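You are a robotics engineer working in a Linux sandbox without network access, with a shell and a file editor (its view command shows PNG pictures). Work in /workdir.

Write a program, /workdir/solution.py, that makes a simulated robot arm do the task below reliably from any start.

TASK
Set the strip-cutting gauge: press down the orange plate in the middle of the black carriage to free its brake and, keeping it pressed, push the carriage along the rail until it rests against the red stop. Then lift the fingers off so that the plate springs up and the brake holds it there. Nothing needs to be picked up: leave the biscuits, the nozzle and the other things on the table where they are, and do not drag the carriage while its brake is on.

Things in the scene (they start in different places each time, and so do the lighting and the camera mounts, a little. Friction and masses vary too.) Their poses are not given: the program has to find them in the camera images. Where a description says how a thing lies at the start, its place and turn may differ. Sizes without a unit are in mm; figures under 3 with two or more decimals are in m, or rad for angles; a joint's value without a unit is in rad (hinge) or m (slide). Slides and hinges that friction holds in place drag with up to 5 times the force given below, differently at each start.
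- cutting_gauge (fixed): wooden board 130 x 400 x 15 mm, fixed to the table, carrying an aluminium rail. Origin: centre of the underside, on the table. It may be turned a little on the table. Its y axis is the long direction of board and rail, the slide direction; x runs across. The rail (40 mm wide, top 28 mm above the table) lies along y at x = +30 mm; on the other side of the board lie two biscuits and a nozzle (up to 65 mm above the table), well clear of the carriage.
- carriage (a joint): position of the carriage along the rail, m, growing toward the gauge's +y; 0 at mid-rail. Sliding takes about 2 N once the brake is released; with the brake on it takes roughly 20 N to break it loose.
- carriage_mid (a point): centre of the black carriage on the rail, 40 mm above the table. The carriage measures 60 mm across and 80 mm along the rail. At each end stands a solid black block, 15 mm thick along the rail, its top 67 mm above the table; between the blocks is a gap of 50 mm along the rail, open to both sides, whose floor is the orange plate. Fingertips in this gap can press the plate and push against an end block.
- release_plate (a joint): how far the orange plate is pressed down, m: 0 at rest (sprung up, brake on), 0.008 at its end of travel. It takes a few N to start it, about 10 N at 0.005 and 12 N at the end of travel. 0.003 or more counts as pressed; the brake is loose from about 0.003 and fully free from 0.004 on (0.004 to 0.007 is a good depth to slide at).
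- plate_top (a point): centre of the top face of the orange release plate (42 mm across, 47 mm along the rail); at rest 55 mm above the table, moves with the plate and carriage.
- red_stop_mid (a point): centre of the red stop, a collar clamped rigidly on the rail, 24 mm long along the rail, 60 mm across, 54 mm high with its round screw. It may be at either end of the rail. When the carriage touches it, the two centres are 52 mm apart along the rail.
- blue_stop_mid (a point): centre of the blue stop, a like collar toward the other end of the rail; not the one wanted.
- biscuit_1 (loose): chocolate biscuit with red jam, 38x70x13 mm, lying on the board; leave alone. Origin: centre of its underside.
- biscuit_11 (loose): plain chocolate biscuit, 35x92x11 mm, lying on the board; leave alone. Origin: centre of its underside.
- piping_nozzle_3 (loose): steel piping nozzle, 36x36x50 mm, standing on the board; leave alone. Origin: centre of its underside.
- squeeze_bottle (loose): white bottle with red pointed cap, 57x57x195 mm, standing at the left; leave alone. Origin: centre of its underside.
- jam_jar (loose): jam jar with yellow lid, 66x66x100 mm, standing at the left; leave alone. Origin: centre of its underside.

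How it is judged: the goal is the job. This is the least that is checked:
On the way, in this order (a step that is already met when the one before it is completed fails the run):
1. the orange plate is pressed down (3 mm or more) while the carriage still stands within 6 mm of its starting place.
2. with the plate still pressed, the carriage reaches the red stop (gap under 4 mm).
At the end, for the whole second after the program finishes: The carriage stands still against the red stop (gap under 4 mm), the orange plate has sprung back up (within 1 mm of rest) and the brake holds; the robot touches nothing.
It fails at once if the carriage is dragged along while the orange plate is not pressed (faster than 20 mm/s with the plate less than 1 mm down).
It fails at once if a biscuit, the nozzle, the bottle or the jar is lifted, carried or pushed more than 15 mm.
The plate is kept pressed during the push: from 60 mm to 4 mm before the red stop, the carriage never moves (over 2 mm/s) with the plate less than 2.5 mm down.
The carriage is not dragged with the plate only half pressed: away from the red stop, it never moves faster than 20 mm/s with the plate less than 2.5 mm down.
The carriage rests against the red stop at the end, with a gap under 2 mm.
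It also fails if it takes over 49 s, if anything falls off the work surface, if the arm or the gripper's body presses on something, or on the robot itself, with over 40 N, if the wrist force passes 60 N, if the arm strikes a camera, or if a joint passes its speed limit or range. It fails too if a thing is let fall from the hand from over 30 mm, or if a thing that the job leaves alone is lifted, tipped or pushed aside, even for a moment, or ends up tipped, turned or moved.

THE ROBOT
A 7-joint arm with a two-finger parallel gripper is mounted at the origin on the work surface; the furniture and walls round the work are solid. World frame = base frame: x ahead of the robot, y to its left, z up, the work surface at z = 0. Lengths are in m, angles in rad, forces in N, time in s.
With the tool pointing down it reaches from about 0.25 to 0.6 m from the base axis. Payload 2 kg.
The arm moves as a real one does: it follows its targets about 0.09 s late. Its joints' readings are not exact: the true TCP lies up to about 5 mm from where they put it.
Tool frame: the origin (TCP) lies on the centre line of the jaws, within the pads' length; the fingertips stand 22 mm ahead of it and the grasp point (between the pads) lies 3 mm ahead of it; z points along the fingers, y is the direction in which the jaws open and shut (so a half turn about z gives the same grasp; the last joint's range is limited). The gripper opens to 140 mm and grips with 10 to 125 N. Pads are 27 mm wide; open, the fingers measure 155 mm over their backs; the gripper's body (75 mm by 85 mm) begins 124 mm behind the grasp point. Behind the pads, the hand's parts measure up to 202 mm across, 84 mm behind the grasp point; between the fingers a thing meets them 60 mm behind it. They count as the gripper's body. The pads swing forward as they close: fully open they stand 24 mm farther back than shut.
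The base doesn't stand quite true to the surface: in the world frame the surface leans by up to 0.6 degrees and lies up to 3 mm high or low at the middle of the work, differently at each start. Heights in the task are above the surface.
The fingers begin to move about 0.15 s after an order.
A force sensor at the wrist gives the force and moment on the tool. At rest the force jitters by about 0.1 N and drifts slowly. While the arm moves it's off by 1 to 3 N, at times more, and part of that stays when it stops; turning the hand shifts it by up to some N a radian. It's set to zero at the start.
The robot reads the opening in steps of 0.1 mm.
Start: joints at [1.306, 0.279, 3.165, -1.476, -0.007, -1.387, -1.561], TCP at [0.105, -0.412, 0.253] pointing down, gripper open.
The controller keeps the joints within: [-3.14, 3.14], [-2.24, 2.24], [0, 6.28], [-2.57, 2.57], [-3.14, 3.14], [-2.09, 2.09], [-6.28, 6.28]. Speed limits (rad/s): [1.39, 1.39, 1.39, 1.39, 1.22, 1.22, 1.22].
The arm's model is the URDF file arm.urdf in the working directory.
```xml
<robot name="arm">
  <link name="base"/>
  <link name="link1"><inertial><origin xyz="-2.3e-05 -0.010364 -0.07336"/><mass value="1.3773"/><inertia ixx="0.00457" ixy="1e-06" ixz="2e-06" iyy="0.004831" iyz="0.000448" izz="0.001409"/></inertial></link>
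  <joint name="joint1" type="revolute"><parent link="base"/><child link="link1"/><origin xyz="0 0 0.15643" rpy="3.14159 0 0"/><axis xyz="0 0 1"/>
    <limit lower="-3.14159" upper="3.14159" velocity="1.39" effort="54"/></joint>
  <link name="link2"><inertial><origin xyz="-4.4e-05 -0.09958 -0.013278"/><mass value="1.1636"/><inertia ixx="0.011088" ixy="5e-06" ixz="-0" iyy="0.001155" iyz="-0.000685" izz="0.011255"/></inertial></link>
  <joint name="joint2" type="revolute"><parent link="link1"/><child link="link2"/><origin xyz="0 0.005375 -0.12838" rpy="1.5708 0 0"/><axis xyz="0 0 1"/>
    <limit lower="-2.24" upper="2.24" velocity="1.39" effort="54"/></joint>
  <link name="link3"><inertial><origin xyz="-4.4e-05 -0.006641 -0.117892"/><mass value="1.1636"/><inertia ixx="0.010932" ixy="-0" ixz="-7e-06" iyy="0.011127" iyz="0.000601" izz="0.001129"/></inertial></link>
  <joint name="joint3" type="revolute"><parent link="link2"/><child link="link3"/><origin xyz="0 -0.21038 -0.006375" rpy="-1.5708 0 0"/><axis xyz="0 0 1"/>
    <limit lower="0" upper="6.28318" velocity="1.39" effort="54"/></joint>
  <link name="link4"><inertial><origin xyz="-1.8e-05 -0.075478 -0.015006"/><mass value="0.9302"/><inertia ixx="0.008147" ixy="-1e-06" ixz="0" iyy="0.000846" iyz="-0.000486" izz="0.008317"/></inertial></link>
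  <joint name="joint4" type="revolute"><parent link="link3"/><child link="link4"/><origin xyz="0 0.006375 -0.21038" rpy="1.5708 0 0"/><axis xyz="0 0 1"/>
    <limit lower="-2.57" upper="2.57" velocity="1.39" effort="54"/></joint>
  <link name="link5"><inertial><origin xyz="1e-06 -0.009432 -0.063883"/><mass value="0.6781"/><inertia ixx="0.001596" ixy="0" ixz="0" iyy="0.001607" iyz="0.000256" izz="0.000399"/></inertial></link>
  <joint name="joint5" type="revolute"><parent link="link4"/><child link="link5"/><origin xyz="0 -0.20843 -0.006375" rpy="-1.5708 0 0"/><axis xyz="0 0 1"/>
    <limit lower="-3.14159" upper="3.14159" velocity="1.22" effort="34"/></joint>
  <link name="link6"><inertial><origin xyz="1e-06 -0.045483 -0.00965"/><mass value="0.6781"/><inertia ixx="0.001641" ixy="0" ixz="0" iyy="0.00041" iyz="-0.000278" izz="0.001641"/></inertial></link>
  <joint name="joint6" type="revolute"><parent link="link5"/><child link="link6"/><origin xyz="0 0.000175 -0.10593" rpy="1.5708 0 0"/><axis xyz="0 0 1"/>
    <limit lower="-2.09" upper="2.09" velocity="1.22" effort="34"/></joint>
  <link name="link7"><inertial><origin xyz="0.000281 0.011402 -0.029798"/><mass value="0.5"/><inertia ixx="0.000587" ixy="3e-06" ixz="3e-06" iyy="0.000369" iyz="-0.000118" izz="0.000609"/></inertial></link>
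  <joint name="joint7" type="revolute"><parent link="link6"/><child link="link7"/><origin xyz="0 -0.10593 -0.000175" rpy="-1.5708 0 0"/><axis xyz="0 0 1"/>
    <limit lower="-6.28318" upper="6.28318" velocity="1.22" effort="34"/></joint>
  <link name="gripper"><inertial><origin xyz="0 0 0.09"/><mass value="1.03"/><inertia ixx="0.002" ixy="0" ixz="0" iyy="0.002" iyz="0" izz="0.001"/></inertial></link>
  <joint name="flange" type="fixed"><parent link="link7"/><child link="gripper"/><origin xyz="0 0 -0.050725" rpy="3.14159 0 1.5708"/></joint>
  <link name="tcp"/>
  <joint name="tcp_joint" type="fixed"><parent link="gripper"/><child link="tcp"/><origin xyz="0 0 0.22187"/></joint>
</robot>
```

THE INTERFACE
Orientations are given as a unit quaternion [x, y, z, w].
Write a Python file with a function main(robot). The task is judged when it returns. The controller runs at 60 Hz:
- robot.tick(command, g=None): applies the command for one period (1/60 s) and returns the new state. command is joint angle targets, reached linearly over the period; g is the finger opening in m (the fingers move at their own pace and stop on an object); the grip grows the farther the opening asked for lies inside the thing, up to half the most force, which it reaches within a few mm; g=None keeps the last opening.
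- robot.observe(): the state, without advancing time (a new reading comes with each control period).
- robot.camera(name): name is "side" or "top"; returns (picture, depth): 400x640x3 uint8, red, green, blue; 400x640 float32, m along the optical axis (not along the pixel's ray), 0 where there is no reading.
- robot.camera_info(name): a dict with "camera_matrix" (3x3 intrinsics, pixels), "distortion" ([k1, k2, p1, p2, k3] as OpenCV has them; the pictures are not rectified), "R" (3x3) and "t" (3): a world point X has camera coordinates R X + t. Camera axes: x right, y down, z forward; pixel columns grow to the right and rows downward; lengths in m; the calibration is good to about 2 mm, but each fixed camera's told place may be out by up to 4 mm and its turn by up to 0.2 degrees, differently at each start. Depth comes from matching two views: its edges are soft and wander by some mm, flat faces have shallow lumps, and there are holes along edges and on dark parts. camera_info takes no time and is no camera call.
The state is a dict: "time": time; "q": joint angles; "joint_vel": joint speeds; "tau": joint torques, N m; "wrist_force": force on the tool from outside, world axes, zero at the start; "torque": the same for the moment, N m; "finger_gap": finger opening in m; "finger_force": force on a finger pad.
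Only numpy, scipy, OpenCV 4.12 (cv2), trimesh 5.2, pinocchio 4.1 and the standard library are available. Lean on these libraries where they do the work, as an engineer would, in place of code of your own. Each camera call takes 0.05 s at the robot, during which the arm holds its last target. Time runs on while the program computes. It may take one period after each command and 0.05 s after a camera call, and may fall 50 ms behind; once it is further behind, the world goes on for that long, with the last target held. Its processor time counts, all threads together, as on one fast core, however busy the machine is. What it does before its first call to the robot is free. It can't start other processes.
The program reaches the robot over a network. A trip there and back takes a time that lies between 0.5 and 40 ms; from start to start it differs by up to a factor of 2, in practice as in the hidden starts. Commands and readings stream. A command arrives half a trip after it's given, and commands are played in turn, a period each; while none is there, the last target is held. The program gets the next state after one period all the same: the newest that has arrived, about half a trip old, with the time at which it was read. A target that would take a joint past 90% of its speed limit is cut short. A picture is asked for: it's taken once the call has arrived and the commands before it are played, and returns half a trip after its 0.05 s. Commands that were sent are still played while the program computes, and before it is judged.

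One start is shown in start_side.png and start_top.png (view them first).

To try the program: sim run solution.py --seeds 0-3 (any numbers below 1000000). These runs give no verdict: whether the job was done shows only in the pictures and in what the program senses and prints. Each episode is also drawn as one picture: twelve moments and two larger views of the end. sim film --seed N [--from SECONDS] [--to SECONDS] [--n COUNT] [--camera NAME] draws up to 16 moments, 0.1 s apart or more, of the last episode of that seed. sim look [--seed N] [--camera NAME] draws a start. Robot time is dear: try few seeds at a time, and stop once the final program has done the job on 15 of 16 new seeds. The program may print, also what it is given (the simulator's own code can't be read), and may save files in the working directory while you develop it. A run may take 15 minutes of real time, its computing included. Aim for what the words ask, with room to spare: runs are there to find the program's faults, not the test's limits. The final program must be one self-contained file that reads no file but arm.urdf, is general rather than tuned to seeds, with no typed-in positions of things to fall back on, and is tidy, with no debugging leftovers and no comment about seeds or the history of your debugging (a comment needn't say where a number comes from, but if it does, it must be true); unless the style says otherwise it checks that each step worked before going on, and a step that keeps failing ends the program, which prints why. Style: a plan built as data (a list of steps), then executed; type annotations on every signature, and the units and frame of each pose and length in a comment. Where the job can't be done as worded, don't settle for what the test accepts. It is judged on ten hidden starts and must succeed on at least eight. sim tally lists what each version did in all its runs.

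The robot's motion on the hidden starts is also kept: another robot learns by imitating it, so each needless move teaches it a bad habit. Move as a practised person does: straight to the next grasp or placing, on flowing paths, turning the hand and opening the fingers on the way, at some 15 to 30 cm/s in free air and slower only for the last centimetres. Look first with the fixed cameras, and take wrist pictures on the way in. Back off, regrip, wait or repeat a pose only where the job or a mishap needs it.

View /workdir/start_side.png

View /workdir/start_top.png

```bash
cd /workdir; ls -la; sim --help; sim run --help; sim look --help; sim film --help; nproc
```

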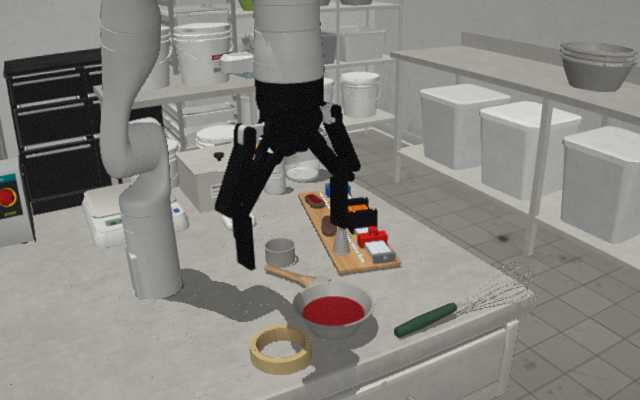

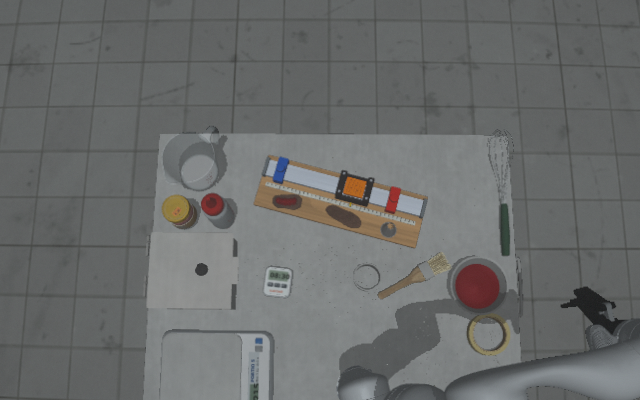

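```text
total 716
drwxr-xr-x  3 agent agent   4096 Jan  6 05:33 .
drwxr-xr-x 23 root  root    4096 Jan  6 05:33 ..
-rw-r--r--  1 agent agent   3556 Jan  1  1970 arm.urdf
drwxr-xr-x  2 agent agent   4096 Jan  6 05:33 pics
-rw-r--r--  1 agent agent 411271 Jan  1  1970 start_side.png
-rw-r--r--  1 agent agent 301456 Jan  1  1970 start_top.png
usage: sim [-h] {run,look,film,tally} ...

positional arguments:
  {run,look,film,tally}

options:
  -h, --help            show this help message and exit
usage: sim run [-h] [--seeds SEEDS] [--film] program

positional arguments:
  program

options:
  -h, --help     show this help message and exit
  --seeds SEEDS
  --film
usage: sim look [-h] [--seed SEED] [--camera CAMERA]

options:
  -h, --help       show this help message and exit
  --seed SEED
  --camera CAMERA
usage: sim film [-h] [--seed SEED] [--from START] [--to STOP] [--n N]
                [--camera CAMERA]

options:
  -h, --help       show this help message and exit
  --seed SEED
  --from START
  --to STOP
  --n N
  --camera CAMERA
4
```

```bash
cd /workdir; mkdir -p data; cat > cap.py <<'E'
import numpy as np, pickle, time
def main(robot):
    d={}
    d['s']=robot.observe()
    for n in ('top','side'):
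        d[n]=[robot.camera(n) for _ in range(2)]
        d[n+'_info']=robot.camera_info(n)
    print(d['s'], d['top_info'], d['side_info'])
    pickle.dump(d,open('/workdir/data/cap_%d.pkl'%int(time.time()*1000),'wb'))
E
sim run cap.py --seeds 0-5; ls data pics
```

```text
seed 0: ran (1.53 s)
  peaks (forces smoothed over 0.04 s; joint_speed as a share of its limit): {'wrist_N': 0.02, 'joint_speed': 0.0}
  printed:
    {'time': 0.0, 'q': array([ 1.30589889,  0.27860144,  3.16510228, -1.47639834, -0.00660149,
           -1.38669793, -1.56109772]), 'joint_vel': array([-1.59974355e-03, -5.72523634e-04, -1.22333748e-03, -7.04057759e-05,
            6.93033859e-04,  1.91360919e-03,  3.26363033e-04]), 'tau': array([-3.23029169e-02, -1.48143730e+01, -6.36231726e-02,  9.18068585e+00,
           -1.13305919e-02,  4.40460449e-02,  4.46898715e-02]), 'wrist_force': array([0., 0., 0.]), 'torque': array([-0.00146493, -0.00094757, -0.00220349]), 'finger_force': 0.0, 'finger_gap': 0.139948} {'camera_matrix': array([[583.61306782,   0.        , 319.85961687],
           [  0.        , 583.61306782, 210.74553407],
           [  0.        ,   0.        ,   1.        ]]), 'distortion': array([-0.09857311,  0.        ,  0.        ,  0.        ,  0.        ]), 'R': array([[-0.00307775, -0.99998575, -0.00436216],
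           [-0.97874883,  0.00390675, -0.20502554],
           [ 0.20503966,  0.00363844, -0.9787469 ]]), 't': array([0.1126256 , 0.41523432, 1.29467467])} {'camera_matrix': array([[577.13455122,   0.        , 318.4311249 ],
           [  0.        , 577.13455122, 192.33386201],
           [  0.        ,   0.        ,   1.        ]]), 'distortion': array([-0.18741669,  0.        ,  0.        ,  0.        ,  0.        ]), 'R': array([[ 0.87584958, -0.48202082, -0.02331167],
           [-0.19878668, -0.31634258, -0.92758354],
           [ 0.43974011,  0.81705771, -0.37288784]]), 't': array([-0.30407277,  0.16886777,  1.09478346])}
seed 1: ran (1.53 s)
  peaks (forces smoothed over 0.04 s; joint_speed as a share of its limit): {'wrist_N': 0.01, 'joint_speed': 0.0}
  printed:
    {'time': 0.0, 'q': array([ 1.30590041,  0.27860283,  3.16510032, -1.47639984, -0.00660109,
           -1.38669425, -1.56110067]), 'joint_vel': array([-1.36180754e-03,  6.87387699e-05,  1.71742538e-03,  1.29113985e-03,
            9.79402100e-04,  1.20995085e-03,  5.84315681e-04]), 'tau': array([-1.64875429e-01, -1.48225310e+01, -1.37251202e-01,  9.21885663e+00,
            2.78696908e-03,  4.98167774e-02,  4.44693606e-02]), 'wrist_force': array([0., 0., 0.]), 'torque': array([ 0.00217442, -0.00497498,  0.0014719 ]), 'finger_force': 0.0, 'finger_gap': 0.139948} {'camera_matrix': array([[583.61306782,   0.        , 319.85961687],
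           [  0.        , 583.61306782, 210.74553407],
           [  0.        ,   0.        ,   1.        ]]), 'distortion': array([-0.09857311,  0.        ,  0.        ,  0.        ,  0.        ]), 'R': array([[-0.01903849, -0.99980453,  0.0053318 ],
           [-0.98476388,  0.0178296 , -0.17298039],
           [ 0.17285151, -0.00854384, -0.98491084]]), 't': array([0.09884109, 0.38364087, 1.30286649])} {'camera_matrix': array([[577.13455122,   0.        , 318.4311249 ],
           [  0.        , 577.13455122, 192.33386201],
           [  0.        ,   0.        ,   1.        ]]), 'distortion': array([-0.18741669,  0.        ,  0.        ,  0.        ,  0.        ]), 'R': array([[ 0.88173714, -0.47145588, -0.01640023],
           [-0.20754943, -0.35647896, -0.91095883],
           [ 0.42363056,  0.80663009, -0.41217114]]), 't': array([-0.31149136,  0.15460478,  1.09996801])}
seed 2: ran (1.53 s)
  peaks (forces smoothed over 0.04 s; joint_speed as a share of its limit): {'wrist_N': 0.01, 'joint_speed': 0.0}
  printed:
    {'time': 0.0, 'q': array([ 1.30590218,  0.27860292,  3.16510116, -1.47639854, -0.00660274,
           -1.38669305, -1.56109964]), 'joint_vel': array([ 9.66970306e-04,  4.11699227e-04,  9.14501823e-04, -1.25025348e-03,
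            7.97933031e-04,  4.32423102e-04,  9.61420895e-05]), 'tau': array([-5.54206997e-04, -1.47978523e+01, -8.99443246e-02,  9.18408606e+00,
            8.98205830e-03,  4.99175625e-02, -7.89504233e-03]), 'wrist_force': array([0., 0., 0.]), 'torque': array([ 0.00054762,  0.00285697, -0.00155601]), 'finger_force': 0.0, 'finger_gap': 0.139948} {'camera_matrix': array([[583.61306782,   0.        , 319.85961687],
           [  0.        , 583.61306782, 210.74553407],
           [  0.        ,   0.        ,   1.        ]]), 'distortion': array([-0.09857311,  0.        ,  0.        ,  0.        ,  0.        ]), 'R': array([[-0.02856696, -0.99947831, -0.01506765],
           [-0.97917805,  0.0310112 , -0.20062065],
           [ 0.20098325,  0.00902279, -0.97955312]]), 't': array([0.11049917, 0.39550229, 1.31856079])} {'camera_matrix': array([[577.13455122,   0.        , 318.4311249 ],
           [  0.        , 577.13455122, 192.33386201],
           [  0.        ,   0.        ,   1.        ]]), 'distortion': array([-0.18741669,  0.        ,  0.        ,  0.        ,  0.        ]), 'R': array([[ 0.88365548, -0.46771388, -0.01991769],
           [-0.1886985 , -0.31692707, -0.92948916],
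           [ 0.42842253,  0.82510663, -0.36831125]]), 't': array([-0.30960268,  0.18551649,  1.09511511])}
seed 3: ran (1.56 s)
  peaks (forces smoothed over 0.04 s; joint_speed as a share of its limit): {'wrist_N': 0.02, 'joint_speed': 0.0}
  printed:
    {'time': 0.0, 'q': array([ 1.30590077,  0.2786026 ,  3.16509982, -1.47639863, -0.0065992 ,
           -1.38669484, -1.5610992 ]), 'joint_vel': array([ 8.64099501e-05,  9.65459851e-04, -3.78610335e-04, -1.12861310e-03,
           -6.87427592e-04, -8.16972971e-04,  7.66393746e-05]), 'tau': array([ 1.52940851e-01, -1.48661610e+01,  3.20469063e-03,  9.11054179e+00,
            2.92313329e-02,  5.94746005e-02,  5.35535247e-02]), 'wrist_force': array([0., 0., 0.]), 'torque': array([-0.00144717, -0.00201183, -0.00307644]), 'finger_force': 0.0, 'finger_gap': 0.139948} {'camera_matrix': array([[583.61306782,   0.        , 319.85961687],
           [  0.        , 583.61306782, 210.74553407],
           [  0.        ,   0.        ,   1.        ]]), 'distortion': array([-0.09857311,  0.        ,  0.        ,  0.        ,  0.        ]), 'R': array([[-0.01228663, -0.99988156, -0.00926893],
           [-0.98018782,  0.01387624, -0.19758362],
           [ 0.19768884,  0.00665765, -0.98024221]]), 't': array([0.10554854, 0.39542798, 1.31085807])} {'camera_matrix': array([[577.13455122,   0.        , 318.4311249 ],
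           [  0.        , 577.13455122, 192.33386201],
           [  0.        ,   0.        ,   1.        ]]), 'distortion': array([-0.18741669,  0.        ,  0.        ,  0.        ,  0.        ]), 'R': array([[ 0.88540755, -0.46351411,  0.03475838],
           [-0.14910449, -0.35405468, -0.92326223],
           [ 0.44025144,  0.81228071, -0.38259471]]), 't': array([-0.31263986,  0.14179839,  1.10293574])}
seed 4: ran (1.52 s)
  peaks (forces smoothed over 0.04 s; joint_speed as a share of its limit): {'wrist_N': 0.01, 'joint_speed': 0.0}
  printed:
    {'time': 0.0, 'q': array([ 1.30590062,  0.2786029 ,  3.1651008 , -1.47639762, -0.0066008 ,
           -1.38669483, -1.56110236]), 'joint_vel': array([-4.08600008e-04, -6.66973433e-04, -8.57994906e-04,  7.86280116e-04,
            6.92170978e-04, -9.55805777e-04, -5.83092128e-05]), 'tau': array([ -0.12366595, -14.93372575,  -0.18192746,   9.16095023,
            -0.04399165,   0.09286681,  -0.01913453]), 'wrist_force': array([0., 0., 0.]), 'torque': array([ 0.00571423, -0.0041042 ,  0.00613643]), 'finger_force': 0.0, 'finger_gap': 0.139948} {'camera_matrix': array([[583.61306782,   0.        , 319.85961687],
           [  0.        , 583.61306782, 210.74553407],
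           [  0.        ,   0.        ,   1.        ]]), 'distortion': array([-0.09857311,  0.        ,  0.        ,  0.        ,  0.        ]), 'R': array([[-0.07179415, -0.99741329, -0.00351107],
           [-0.97694594,  0.0710296 , -0.20132419],
           [ 0.20105281, -0.01102377, -0.97951837]]), 't': array([0.11870155, 0.41373076, 1.29176124])} {'camera_matrix': array([[577.13455122,   0.        , 318.4311249 ],
           [  0.        , 577.13455122, 192.33386201],
           [  0.        ,   0.        ,   1.        ]]), 'distortion': array([-0.18741669,  0.        ,  0.        ,  0.        ,  0.        ]), 'R': array([[ 0.87930119, -0.47597828,  0.01655582],
           [-0.17284727, -0.35131619, -0.92016344],
           [ 0.44379414,  0.80623918, -0.39118429]]), 't': array([-0.32370565,  0.1727711 ,  1.09514805])}
seed 5: ran (1.54 s)
  peaks (forces smoothed over 0.04 s; joint_speed as a share of its limit): {'wrist_N': 0.02, 'joint_speed': 0.0}
  printed:
    {'time': 0.0, 'q': array([ 1.30590095,  0.27860132,  3.16510052, -1.47640087, -0.00660047,
           -1.38669683, -1.56110268]), 'joint_vel': array([-0.00076303, -0.00132049,  0.0004816 , -0.00038313,  0.00066086,
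           -0.0012375 , -0.00096055]), 'tau': array([  0.01491992, -14.81727552,  -0.0521025 ,   9.1274755 ,
            -0.02795341,   0.04432165,   0.06445767]), 'wrist_force': array([0., 0., 0.]), 'torque': array([-0.00048292,  0.00129262,  0.00207208]), 'finger_force': 0.0, 'finger_gap': 0.139948} {'camera_matrix': array([[583.61306782,   0.        , 319.85961687],
           [  0.        , 583.61306782, 210.74553407],
           [  0.        ,   0.        ,   1.        ]]), 'distortion': array([-0.09857311,  0.        ,  0.        ,  0.        ,  0.        ]), 'R': array([[-0.03552933, -0.9992955 , -0.01208971],
           [-0.97674103,  0.03728204, -0.21115636],
           [ 0.21145833,  0.00430627, -0.97737753]]), 't': array([0.11038712, 0.40298038, 1.31652067])} {'camera_matrix': array([[577.13455122,   0.        , 318.4311249 ],
           [  0.        , 577.13455122, 192.33386201],
           [  0.        ,   0.        ,   1.        ]]), 'distortion': array([-0.18741669,  0.        ,  0.        ,  0.        ,  0.        ]), 'R': array([[ 0.89271688, -0.44999683, -0.02365231],
           [-0.18796732, -0.32416369, -0.92713871],
           [ 0.40954226,  0.83211823, -0.3739711 ]]), 't': array([-0.29852081,  0.16710007,  1.09840615])}
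6 run
data:
cap_1799213655822.pkl
cap_1799213655853.pkl
cap_1799213655895.pkl
cap_1799213655958.pkl
cap_1799213661895.pkl
cap_1799213661944.pkl

pics:
```

```bash
cd /workdir; cat > v.py <<'E'
import pickle,glob,cv2,numpy as np
fs=sorted(glob.glob('data/cap_*'))
T=[];S=[];D=[]
for f in fs:
    d=pickle.load(open(f,'rb'))
    im,dep=d['top'][0]; I=d['top_info']
    T.append(cv2.resize(im[120:290,220:470,::-1],None,fx=3,fy=3,interpolation=cv2.INTER_CUBIC))
    S.append(cv2.resize(d['side'][0][0][140:310,230:480,::-1],None,fx=3,fy=3,interpolation=cv2.INTER_CUBIC))
    v,u=np.mgrid[:400,:640]
    n=cv2.undistortPoints(np.stack([u,v],-1).reshape(-1,1,2).astype(float),I['camera_matrix'],I['distortion']).reshape(400,640,2)
    P=(np.dstack([n*dep[...,None],dep])-I['t'])@I['R']
    z=cv2.applyColorMap(np.clip((P[...,2]+.01)/.09*255,0,255).astype(np.uint8),cv2.COLORMAP_TURBO); z[dep==0]=0
    D.append(cv2.resize(z[120:290,220:470],None,fx=3,fy=3,interpolation=cv2.INTER_NEAREST))
for n,L in(('T',T),('S',S),('D',D)):
    cv2.imwrite(f'pics/{n}.png',np.vstack([np.hstack(L[i:i+2]) for i in (0,2,4)]))
E
python3 v.py
```

View /workdir/pics/T.png

View /workdir/pics/D.png

View /workdir/pics/S.png

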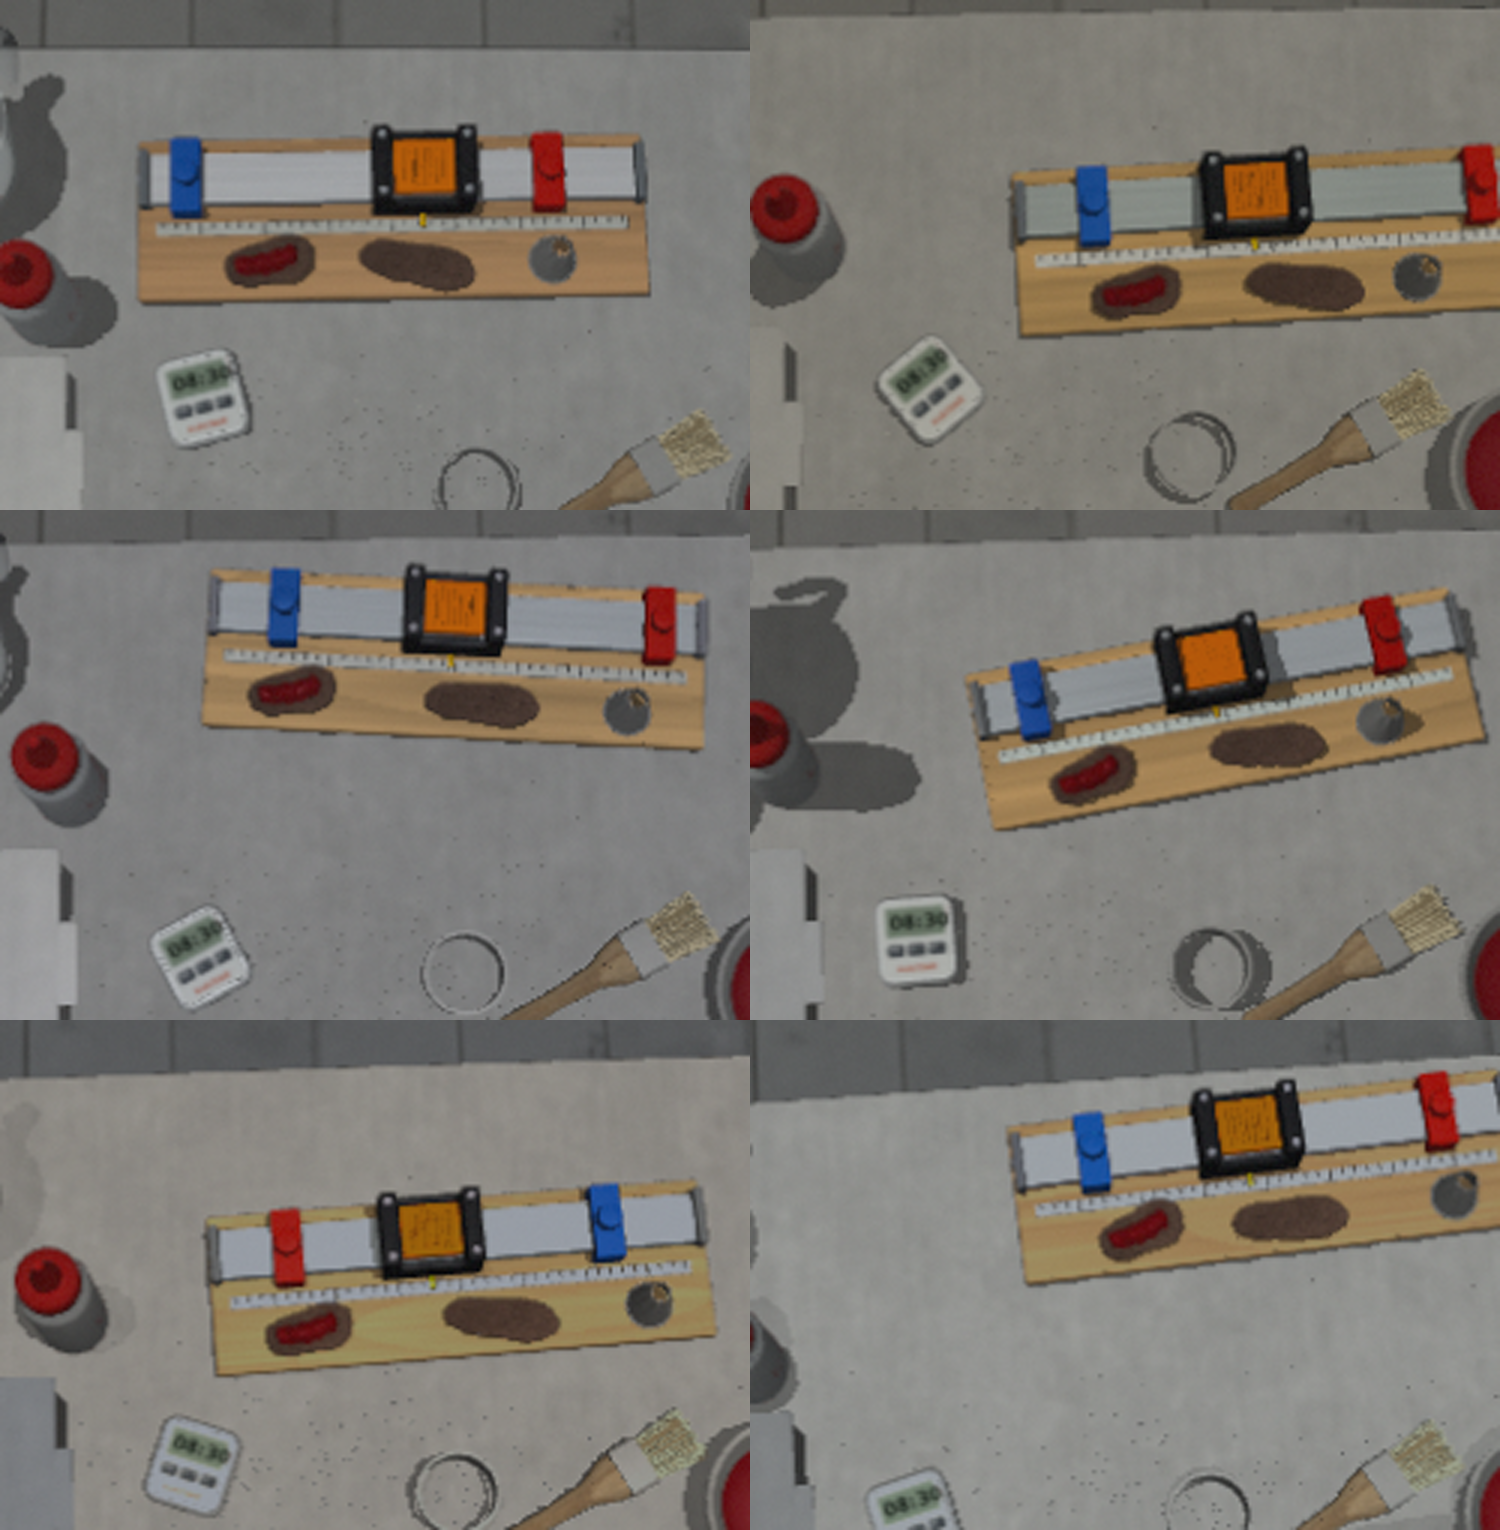

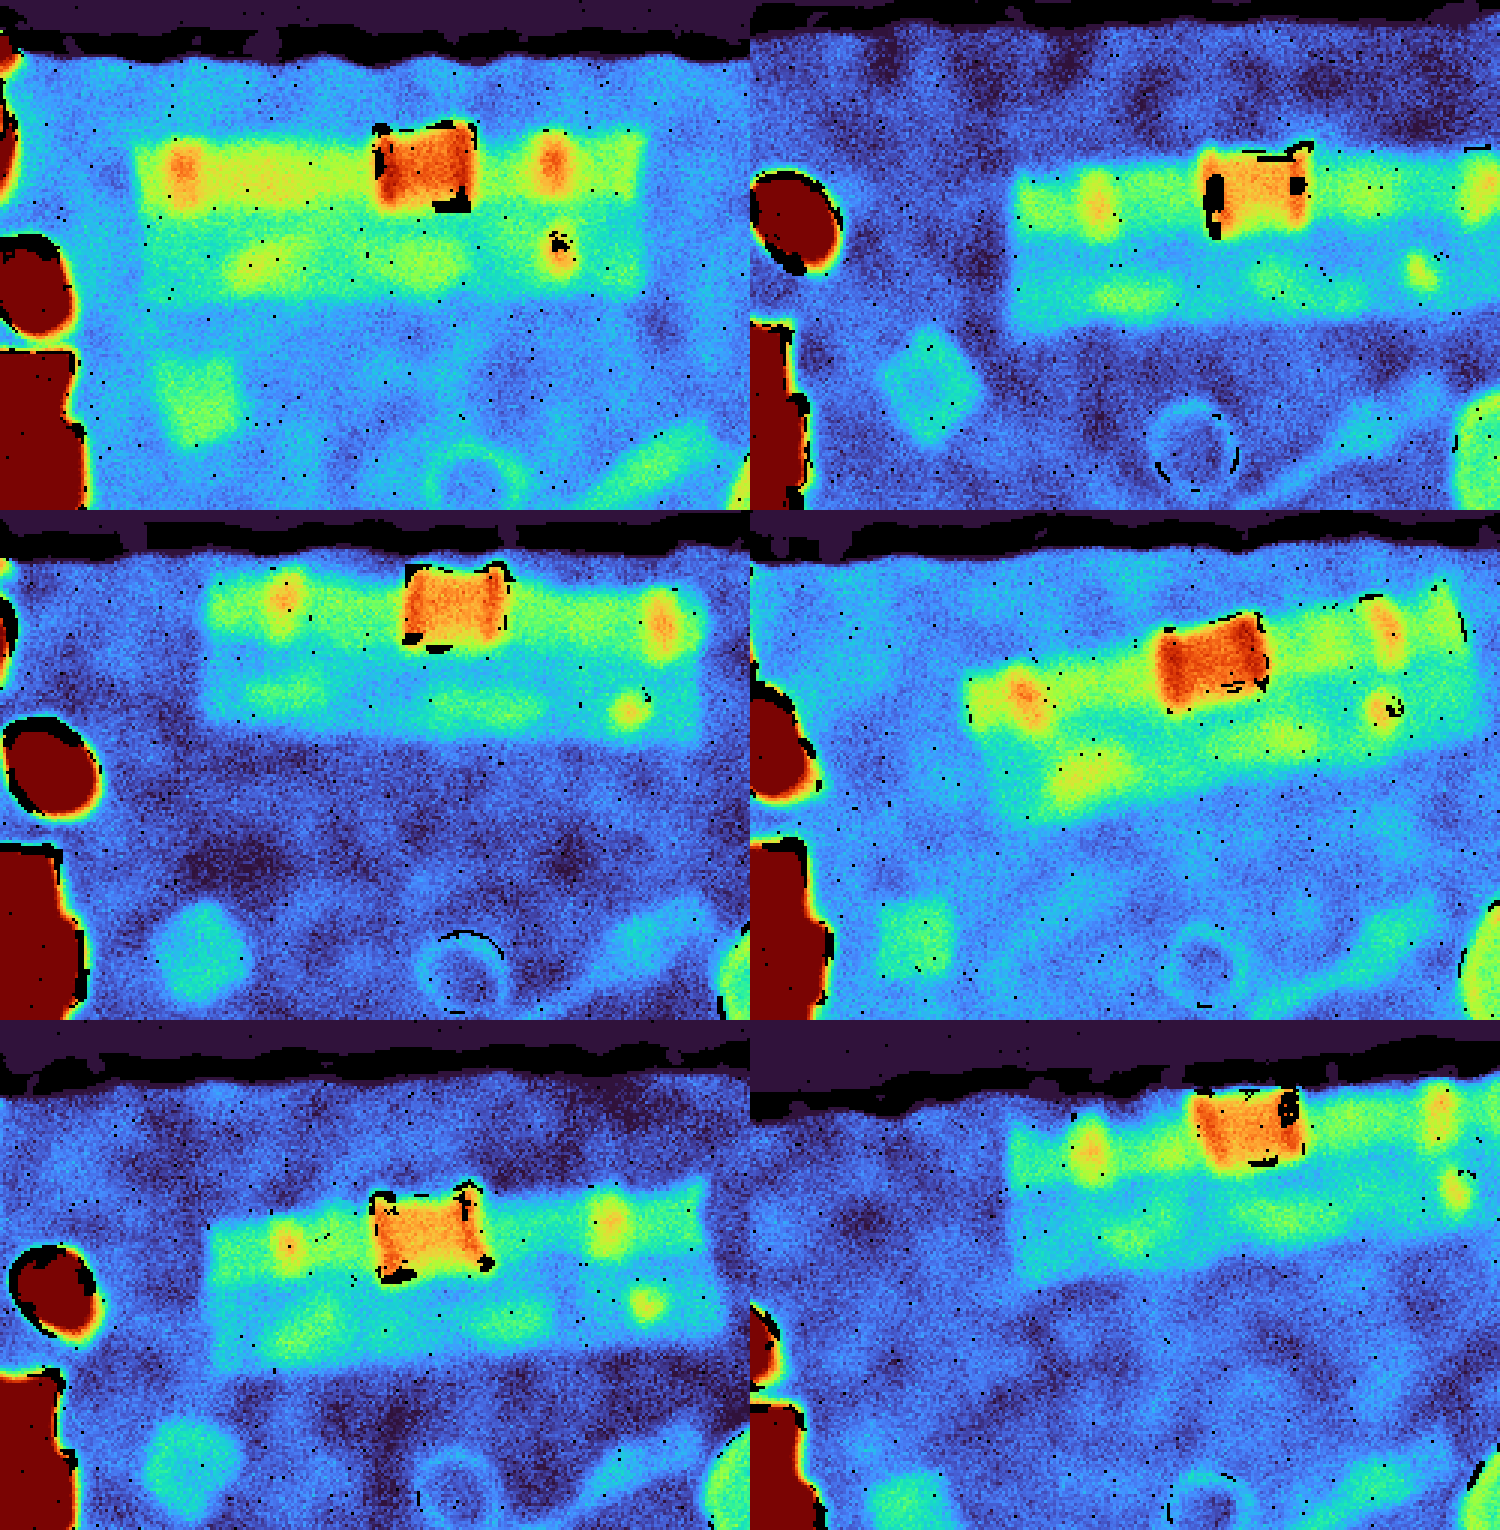

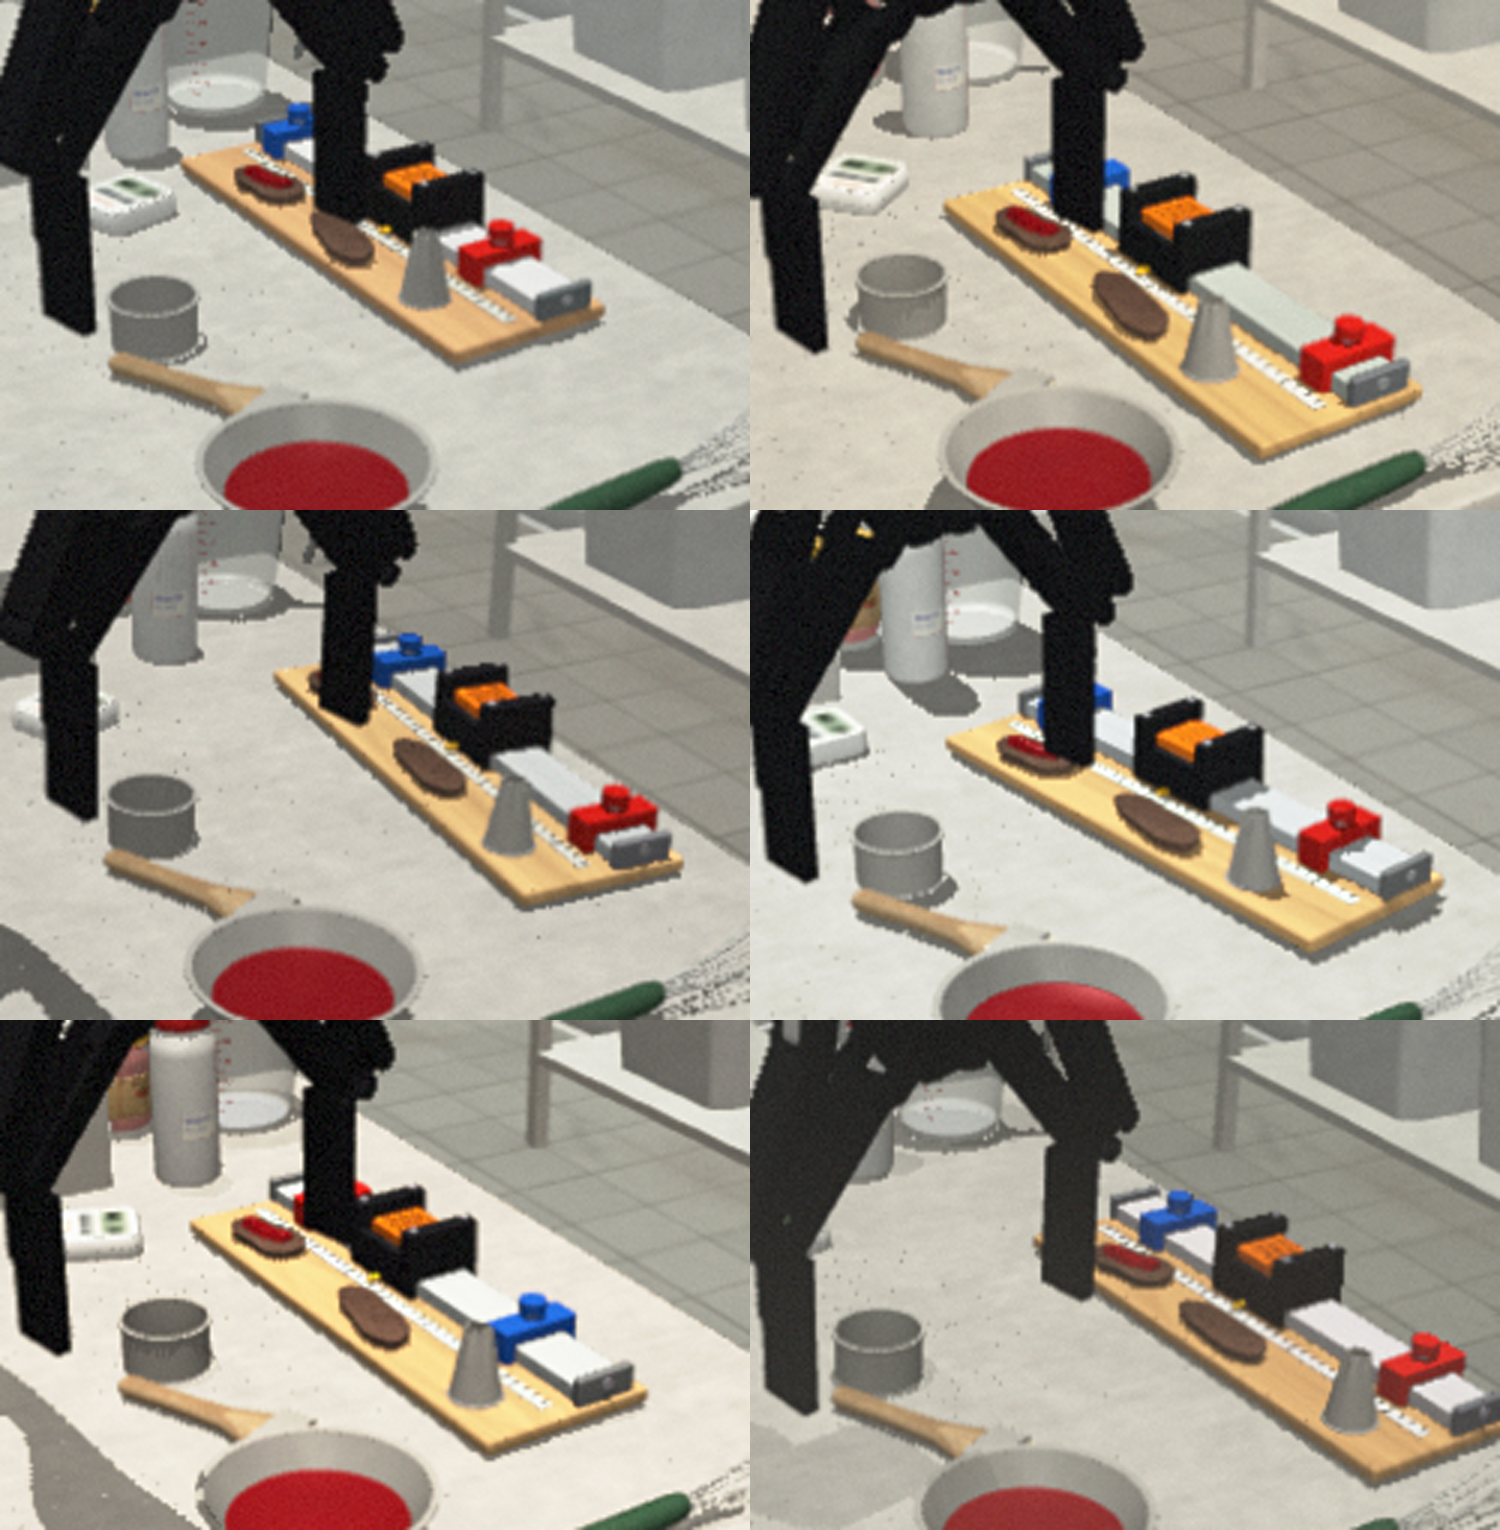

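```bash
cd /workdir; cat > p.py <<'E'
import pickle,glob,cv2,numpy as np
np.set_printoptions(precision=4,suppress=True,linewidth=150)
for f in sorted(glob.glob('data/cap_*')):
  d=pickle.load(open(f,'rb')); print(f)
  for cam in('top','side'):
    im,dep=d[cam][0]; I=d[cam+'_info']
    v,u=np.mgrid[:400,:640]
    n=cv2.undistortPoints(np.stack([u,v],-1).reshape(-1,1,2).astype(float),I['camera_matrix'],I['distortion']).reshape(400,640,2)
    ray=np.dstack([n,np.ones((400,640))])@I['R']; C=-I['R'].T@I['t']
    P=C+ray*dep[...,None]
    m=(dep>0)&(abs(P[...,2])<.015)&(P[...,0]>.15)&(P[...,0]<.6)&(abs(P[...,1])<.35)
    Q=P[m];A=np.c_[Q[:,0]-.45,Q[:,1],np.ones(len(Q))];k=np.ones(len(Q),bool)
    for _ in range(5):
        c=np.linalg.lstsq(A[k],Q[k,2],rcond=None)[0];k=abs(A@c-Q[:,2])<.005
    print(' ',cam,C,'plane deg',np.degrees(c[:2]),c[2])
    h=cv2.cvtColor(im,cv2.COLOR_RGB2HSV).astype(int);H,S,V=h.transpose(2,0,1)
    for nm,mk,z in(('or',(H>=8)&(H<=24)&(S>185)&(V>70),.055),('red',((H<=6)|(H>=172))&(S>150)&(V>60),.042),('blue',(H>=98)&(H<=122)&(S>130)&(V>50),.042)):
        N,l,st,ce=cv2.connectedComponentsWithStats(mk.astype(np.uint8))
        for i in range(1,N):
            if st[i,4]<40: continue
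            b=l==i; r=ray[b]; X=C+r*((z-C[2])/r[:,2])[:,None]
            if cam=='side' and nm!='or': continue
            print('    ',nm,st[i,4],X.mean(0),np.array(cv2.minAreaRect(X[:,:2].astype(np.float32))[1]),'z %.3f'%np.median(P[b&(dep>0)][:,2]),np.median(h[b],0))
E
python3 p.py 2>/dev/null
```

```text
data/cap_1799213655822.pkl
  top [0.1413 0.1063 1.3528] plane deg [0.0334 0.3856] 0.008051399675324528
     or 378 [0.4978 0.016  0.055 ] [0.0467 0.0429] z 0.060 [ 14. 240. 168.]
     red 267 [ 0.4949 -0.081   0.042 ] [0.0628 0.0237] z 0.047 [  1. 225. 145.]
     red 388 [0.4163 0.3279 0.042 ] [0.0521 0.0487] z 0.163 [  0.5 201.  110. ]
     red 140 [0.4252 0.1379 0.042 ] [0.0185 0.048 ] z 0.037 [178. 205.  81.]
     red 1549 [ 0.2305 -0.2709  0.042 ] [0.099  0.0983] z 0.034 [178. 199.  92.]
     blue 264 [0.4919 0.2    0.042 ] [0.0627 0.021 ] z 0.049 [108. 212. 139.]
  side [-0.1815 -0.9877  0.5578] plane deg [-0.4402  0.3482] -0.003957324567207914
     or 60 [-0.2595  0.5201  0.055 ] [0.1442 0.0465] z 0.113 [ 20. 214. 124.]
     or 125 [0.4843 0.0228 0.055 ] [0.0661 0.0396] z 0.051 [ 13. 227. 218.]
data/cap_1799213655853.pkl
  top [0.1545 0.1031 1.349 ] plane deg [-0.4904  0.0861] -0.0016087452665762565
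     or 382 [ 0.4429 -0.0652  0.055 ] [0.048 0.042] z 0.050 [ 14. 239. 163.]
     red 276 [ 0.4474 -0.2404  0.042 ] [0.0616 0.0271] z 0.034 [  2. 228. 150.]
     red 389 [0.4374 0.2947 0.042 ] [0.0509 0.0492] z 0.153 [  1. 208. 109.]
     red 142 [0.3681 0.0284 0.042 ] [0.0172 0.0474] z 0.027 [178. 211.  79.]
     red 1538 [ 0.2268 -0.266   0.042 ] [0.0963 0.0993] z 0.028 [178. 201.  93.]
     blue 255 [0.4353 0.0585 0.042 ] [0.0596 0.0223] z 0.036 [108. 207. 140.]
  side [-0.1592 -0.979   0.5891] plane deg [-0.3926  0.0942] 6.482111035313541e-05
     or 74 [-0.2547  0.503   0.055 ] [0.1321 0.044 ] z 0.119 [ 21.5 223.  164.5]
     or 169 [ 0.4393 -0.0707  0.055 ] [0.0522 0.0485] z 0.050 [ 13. 230. 224.]
data/cap_1799213655895.pkl
  top [0.1297 0.0913 1.3641] plane deg [0.39   0.1011] -0.0003114871616153463
     or 353 [ 0.532  -0.0219  0.055 ] [0.0473 0.0423] z 0.054 [ 14. 240. 173.]
     red 261 [ 0.5184 -0.1834  0.042 ] [0.0239 0.0624] z 0.042 [  1. 219. 140.]
     red 128 [0.47   0.1078 0.042 ] [0.018  0.0477] z 0.025 [178.  203.5  79. ]
     red 370 [0.42   0.2986 0.042 ] [0.0496 0.0476] z 0.159 [  1. 201. 109.]
     red 1513 [ 0.2289 -0.2739  0.042 ] [0.0983 0.0992] z 0.027 [177. 193.  94.]
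     blue 240 [0.5375 0.1115 0.042 ] [0.0224 0.0623] z 0.039 [108. 202. 135.]
  side [-0.1876 -0.9906  0.5638] plane deg [ 0.1926 -0.1514] -0.006425493267076522
     or 67 [-0.2533  0.4586  0.055 ] [0.1294 0.0444] z 0.101 [ 20. 219. 120.]
     or 126 [ 0.5222 -0.0205  0.055 ] [0.049  0.0539] z 0.047 [ 12. 228. 206.]
data/cap_1799213655958.pkl
  top [0.1254 0.0863 1.3726] plane deg [0.1057 0.4005] 0.006521764416185586
     or 360 [ 0.4907 -0.0296  0.055 ] [0.0426 0.0479] z 0.061 [ 14. 241. 178.]
     red 256 [ 0.5106 -0.1683  0.042 ] [0.0619 0.0277] z 0.041 [  1. 230. 134.]
     red 325 [0.4453 0.3304 0.042 ] [0.0513 0.0475] z 0.162 [  1. 205. 105.]
     red 127 [0.4029 0.0692 0.042 ] [0.017 0.047] z 0.039 [178. 211.  81.]
     red 1501 [ 0.2315 -0.2697  0.042 ] [0.0971 0.0989] z 0.032 [178. 206.  93.]
     blue 246 [0.4657 0.1125 0.042 ] [0.0621 0.0228] z 0.044 [109. 205. 139.]
  side [-0.1606 -0.9896  0.5696] plane deg [0.5531 0.5506] 0.004440569232611162
     or 49 [-0.2596  0.5153  0.055 ] [0.1435 0.0311] z 0.119 [ 20. 216. 143.]
     or 159 [ 0.4801 -0.0211  0.055 ] [0.0673 0.0402] z 0.056 [ 15. 227. 246.]
data/cap_1799213661895.pkl
  top [0.1191 0.0896 1.3732] plane deg [-0.0746  0.4812] -0.0015565167682392023
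     or 359 [ 0.4511 -0.0074  0.055 ] [0.0488 0.0408] z 0.051 [ 18. 238. 150.]
     red 234 [0.4447 0.1047 0.042 ] [0.0599 0.0222] z 0.035 [  1. 216. 155.]
     red 366 [0.4242 0.2929 0.042 ] [0.0514 0.0481] z 0.151 [  1. 211. 118.]
     red 133 [0.3777 0.0912 0.042 ] [0.018  0.0472] z 0.027 [178. 215.  86.]
     red 1496 [ 0.2266 -0.2694  0.042 ] [0.0973 0.1009] z 0.023 [178. 203. 105.]
     blue 250 [ 0.4551 -0.1471  0.042 ] [0.0612 0.024 ] z 0.036 [108. 207. 156.]
  side [-0.1519 -0.9942  0.5586] plane deg [-0.054  0.742] 0.0008057102831825762
     or 78 [-0.2618  0.5183  0.055 ] [0.1524 0.0321] z 0.116 [ 22.5 225.5 144.5]
     or 143 [0.4453 0.0012 0.055 ] [0.0641 0.0402] z 0.055 [ 13. 232. 222.]
data/cap_1799213661944.pkl
  top [0.153  0.1032 1.349 ] plane deg [-0.3172 -0.1091] 0.0008400886851842304
     or 366 [ 0.54   -0.0726  0.055 ] [0.0424 0.0479] z 0.054 [ 17. 238. 153.]
     red 251 [ 0.545  -0.2243  0.042 ] [0.063  0.0251] z 0.037 [  1. 228. 158.]
     red 135 [0.4654 0.0171 0.042 ] [0.0174 0.0468] z 0.026 [178. 216.  88.]
     red 393 [0.4073 0.3441 0.042 ] [0.051  0.0488] z 0.157 [  0. 209. 120.]
     red 1566 [ 0.2238 -0.2701  0.042 ] [0.0981 0.0993] z 0.028 [178. 206. 105.]
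     blue 248 [0.5302 0.0486 0.042 ] [0.0627 0.0227] z 0.036 [108. 216. 159.]
  side [-0.1715 -0.9763  0.5927] plane deg [-0.2471 -0.0549] 0.004830650528410586
     or 118 [ 0.5405 -0.0659  0.055 ] [0.0436 0.0367] z 0.058 [ 12.  207.  210.5]
```

```bash
cd /workdir; cat > solution.py <<'E'
"""Set the strip-cutting gauge: press the release plate, slide the carriage to the red stop, lift off.

Lengths are in m, angles in rad, forces in N, times in s. Positions and directions are in the
world (base) frame unless a comment says otherwise. "Tip" is the point between the shut fingertips.
"""
from __future__ import annotations

import itertools
from collections import deque
from dataclasses import dataclass
from typing import Any, Callable

import cv2
import numpy as np
import pinocchio as pin
from scipy.interpolate import BPoly
from scipy.optimize import least_squares

DT = 1 / 60                      # s, control period
UP = np.array([0.0, 0.0, 1.0])   # world frame
TIP_AHEAD = 0.022                # m, tip along the tool's z from the TCP

PLATE_HEIGHT = 0.055             # m above the table, plate at rest
STOP_HEIGHT = 0.040              # m above the table, middle of what is seen of a stop from above
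PLATE_SIZE = (0.042, 0.047)      # m, short and long side seen from above
STOP_SIZE = (0.024, 0.060)       # m, short and long side seen from above
TOUCHING = 0.052                 # m along the rail, carriage centre to stop centre when they touch

ORANGE = [((8, 185, 60), (24, 255, 255))]
RED = [((0, 150, 50), (6, 255, 255)), ((172, 150, 50), (179, 255, 255))]
BLUE = [((98, 130, 40), (122, 255, 255))]


class StepFailed(Exception):
    pass


@dataclass(frozen=True)
class Gauge:
    plate: np.ndarray
    along: np.ndarray
    travel: float


class View:
    def __init__(self, robot: Any, name: str) -> None:
        picture, self.depth = robot.camera(name)
        self.hsv = cv2.cvtColor(picture, cv2.COLOR_RGB2HSV)
        self.info = robot.camera_info(name)
        self.eye = -self.info["R"].T @ self.info["t"]

    def rays(self, rows: np.ndarray, cols: np.ndarray) -> np.ndarray:
        pixels = np.stack([cols, rows], axis=-1).astype(float).reshape(-1, 1, 2)
        flat = cv2.undistortPoints(pixels, self.info["camera_matrix"], self.info["distortion"])
        return np.c_[flat[:, 0], np.ones(len(flat))] @ self.info["R"]

    def patches(self, colour: list, height: float, size: tuple[float, float]) -> list[np.ndarray]:
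        mask = np.bitwise_or.reduce([cv2.inRange(self.hsv, low, high) for low, high in colour])
        outlines, _ = cv2.findContours(mask, cv2.RETR_EXTERNAL, cv2.CHAIN_APPROX_NONE)
        centres = []
        for outline in outlines:
            if len(outline) < 20:
                continue
            rays = self.rays(outline[:, 0, 1], outline[:, 0, 0])
            points = self.eye + rays * ((height - self.eye[2]) / rays[:, 2:])
            centre, sides, _ = cv2.minAreaRect(points[:, :2].astype(np.float32))
            if np.abs(np.sort(sides) - size).max() < 0.009:
                centres.append(np.array([*centre, height]))
        return centres

    def table_slope(self, around: np.ndarray) -> np.ndarray:
        rows, cols = np.nonzero(self.depth[::4, ::4])
        rows, cols = 4 * rows, 4 * cols
        points = self.eye + self.rays(rows, cols) * self.depth[rows, cols, None]
        points = points[(np.linalg.norm(points[:, :2] - around[:2], axis=1) < 0.4) & (np.abs(points[:, 2]) < 0.02)]
        design = np.c_[points[:, :2] - around[:2], np.ones(len(points))]
        fit = least_squares(lambda c: design @ c - points[:, 2], [0, 0, np.median(points[:, 2])],
                            loss="cauchy", f_scale=0.002)
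        return fit.x[:2]


def find_gauge(view: View) -> Gauge:
    triples = itertools.product(view.patches(ORANGE, PLATE_HEIGHT, PLATE_SIZE),
                                view.patches(RED, STOP_HEIGHT, STOP_SIZE),
                                view.patches(BLUE, STOP_HEIGHT, STOP_SIZE))
    for plate, red, blue in triples:
        span = np.linalg.norm(red - blue)
        along = (red - blue) / span
        to_red = (red - plate) @ along
        off_line = abs((red - plate) @ np.cross(UP, along))
        if span < 0.4 and 0 < to_red < span and off_line < 0.008:
            along[2] = view.table_slope(plate) @ along[:2]
            print(plate, along, to_red, off_line)
            return Gauge(plate, along, to_red - TOUCHING)
    raise StepFailed("no orange plate seen in line between a red and a blue stop")


class Arm:
    def __init__(self, robot: Any, model: pin.Model) -> None:
        self.robot, self.model, self.data = robot, model, model.createData()
        self.tcp = model.getFrameId("tcp")
        self.state = robot.observe()
        self.q = np.array(self.state["q"])
        self.target, self.rotation = self.tip_pose(self.q)
        self.forces = deque([self.state["wrist_force"]], maxlen=12)
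        self.zero = np.zeros(3)

    def tip_pose(self, q: np.ndarray) -> tuple[np.ndarray, np.ndarray]:
        pin.framesForwardKinematics(self.model, self.data, q)
        pose = self.data.oMf[self.tcp]
        return pose.translation + TIP_AHEAD * pose.rotation[:, 2], pose.rotation.copy()

    @property
    def tip(self) -> np.ndarray:
        return self.tip_pose(self.state["q"])[0]

    @property
    def force(self) -> np.ndarray:
        return np.mean(list(self.forces)[-2:], axis=0) - self.zero

    def tare(self) -> None:
        self.zero = np.mean(self.forces, axis=0)

    def move(self, target: np.ndarray, rotation: np.ndarray | None = None) -> None:
        self.target = target
        if rotation is not None:
            self.rotation = rotation
        for _ in range(3):
            tip, turn = self.tip_pose(self.q)
            shift = (target - TIP_AHEAD * self.rotation[:, 2]) - (tip - TIP_AHEAD * turn[:, 2])
            error = np.r_[shift, pin.log3(self.rotation @ turn.T)]
            jacobian = pin.computeFrameJacobian(self.model, self.data, self.q, self.tcp, pin.LOCAL_WORLD_ALIGNED)
            self.q = self.q + np.linalg.lstsq(jacobian, error, rcond=1e-3)[0]
        self.state = self.robot.tick(self.q, 0.0)
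        self.forces.append(self.state["wrist_force"])


def reach(arm: Arm, gauge: Gauge) -> None:
    start, start_rotation = arm.target, arm.rotation
    end = gauge.plate + 0.028 * UP
    swing = np.arctan2(end[1], end[0]) - np.arctan2(start[1], start[0])
    carried = pin.exp3(swing * UP) @ start_rotation[:, 1]
    jaws = gauge.along * [1, 1, 0] * np.sign(gauge.along @ carried)
    jaws /= np.linalg.norm(jaws)
    turn = pin.log3(np.column_stack([np.cross(jaws, -UP), jaws, -UP]) @ start_rotation.T)
    path = BPoly(np.array([start, np.r_[end[:2], end[2] + 0.1] * .5 + start * .5, end + 0.09 * UP, end + 0.04 * UP, end])[:, None], [0, 1])
    grid = np.linspace(0, 1, 400)
    arc = np.r_[0, np.cumsum(np.linalg.norm(np.diff(path(grid), axis=0), axis=1))]
    duration = arc[-1] / 0.19
    timing = BPoly.from_derivatives([0, duration], [[0, 0], [arc[-1], 0.025]])
    for t in np.arange(DT, duration, DT):
        s = timing(t)
        share = min(t / (0.8 * duration), 1.0)
        arm.move(path(np.interp(s, arc, grid)), pin.exp3(turn * share**2 * (3 - 2 * share)) @ start_rotation)


def main(robot: Any) -> None:
    model = pin.buildModelFromUrdf("arm.urdf")
    arm = Arm(robot, model)
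    g = find_gauge(View(robot, "top"))
    reach(arm, g)
    mark('descend')
    for i in range(18): arm.move(arm.target - 0.025 * DT * UP)
    arm.tare()
    while arm.force[2] < 18 and arm.target[2] > 0.03:
        arm.move(arm.target - 0.015 * DT * UP)
    mark('hold')
    for i in range(30): arm.move(arm.target)
    mark('back')
    while arm.force[2] > 10.5:
        arm.move(arm.target + 0.008 * DT * UP)
    for i in range(20): arm.move(arm.target)
    mark('slide')
    s = 0; v = 0
    while -arm.force @ g.along < 20 and s < g.travel + 0.04:
        v = min(v + 0.2 * DT, np.clip((g.travel - 0.005 - s) * 3, 0.015, 0.07))
        s += v * DT
        arm.move(arm.target + v * DT * g.along)
    mark('hold')
    for i in range(30): arm.move(arm.target)
    mark('ease')
    while -arm.force @ g.along > 6:
        arm.move(arm.target - 0.008 * DT * g.along)
    mark('lift')
    for i in range(120): arm.move(arm.target + min(.02 + max(i - 40, 0) * .003, .1) * DT * UP)
    mark('end', g=g)
E
cat > tail.py <<'E'

# ---- development harness
import pickle as _pk, time as _t, os as _os
_L=dict(ticks=[],marks=[],extra={},pics=[])
def mark(n,**k):
    _L['marks'].append((n,len(_L['ticks']))); _L['extra'].update(k)
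class _W:
    def __init__(s,r): s.r=r
    def __getattr__(s,n): return getattr(s.r,n)
    def tick(s,c,g=None):
        st=s.r.tick(c,g); _L['ticks'].append((np.array(c),st)); return st
    def camera(s,n):
        p=s.r.camera(n); _L['pics'].append((n,p,s.r.camera_info(n))); return p
_main=main
def main(robot):
    w=_W(robot)
    try: _main(w)
    finally:
        w.camera('side'); w.camera('top')
        fn='/workdir/data/log_%d.pkl'%(_t.time()*1000)
        _L['extra']={k:dict(vars(v)) for k,v in _L['extra'].items()}
        _pk.dump(_L,open(fn,'wb')); print(fn)
E
cat solution.py tail.py > dev.py; sim run dev.py --seeds 0-1; ls pics; python3 -c "import matplotlib; print('mpl')"
```

```text
seed 0: ran (16.63 s)
  peaks (forces smoothed over 0.04 s; joint_speed as a share of its limit): {'wrist_N': 23.58, 'joint_speed': 0.39}
  printed:
    [0.49697706 0.0160156  0.055     ] [ 0.01311688 -0.99991397 -0.00787027] 0.09756672727529078 0.0022469897572690253
    /workdir/data/log_1799213812743.pkl
seed 1: ran (16.85 s)
  peaks (forces smoothed over 0.04 s; joint_speed as a share of its limit): {'wrist_N': 21.93, 'joint_speed': 0.37}
  printed:
    [ 0.44289815 -0.06545892  0.055     ] [ 0.04197446 -0.99911868 -0.00170906] 0.17467264227179402 0.0020946254548943485
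    /workdir/data/log_1799213812774.pkl
seed 0 drawn, picture: /workdir/pics/film_8_0.png
seed 1 drawn, picture: /workdir/pics/film_8_1.png
2 run
D.png
S.png
T.png
film_8_0.png
film_8_1.png
Traceback (most recent call last):
  File "<string>", line 1, in <module>
    import matplotlib; print('mpl')
    ^^^^^^^^^^^^^^^^^
ModuleNotFoundError: No module named 'matplotlib'
```

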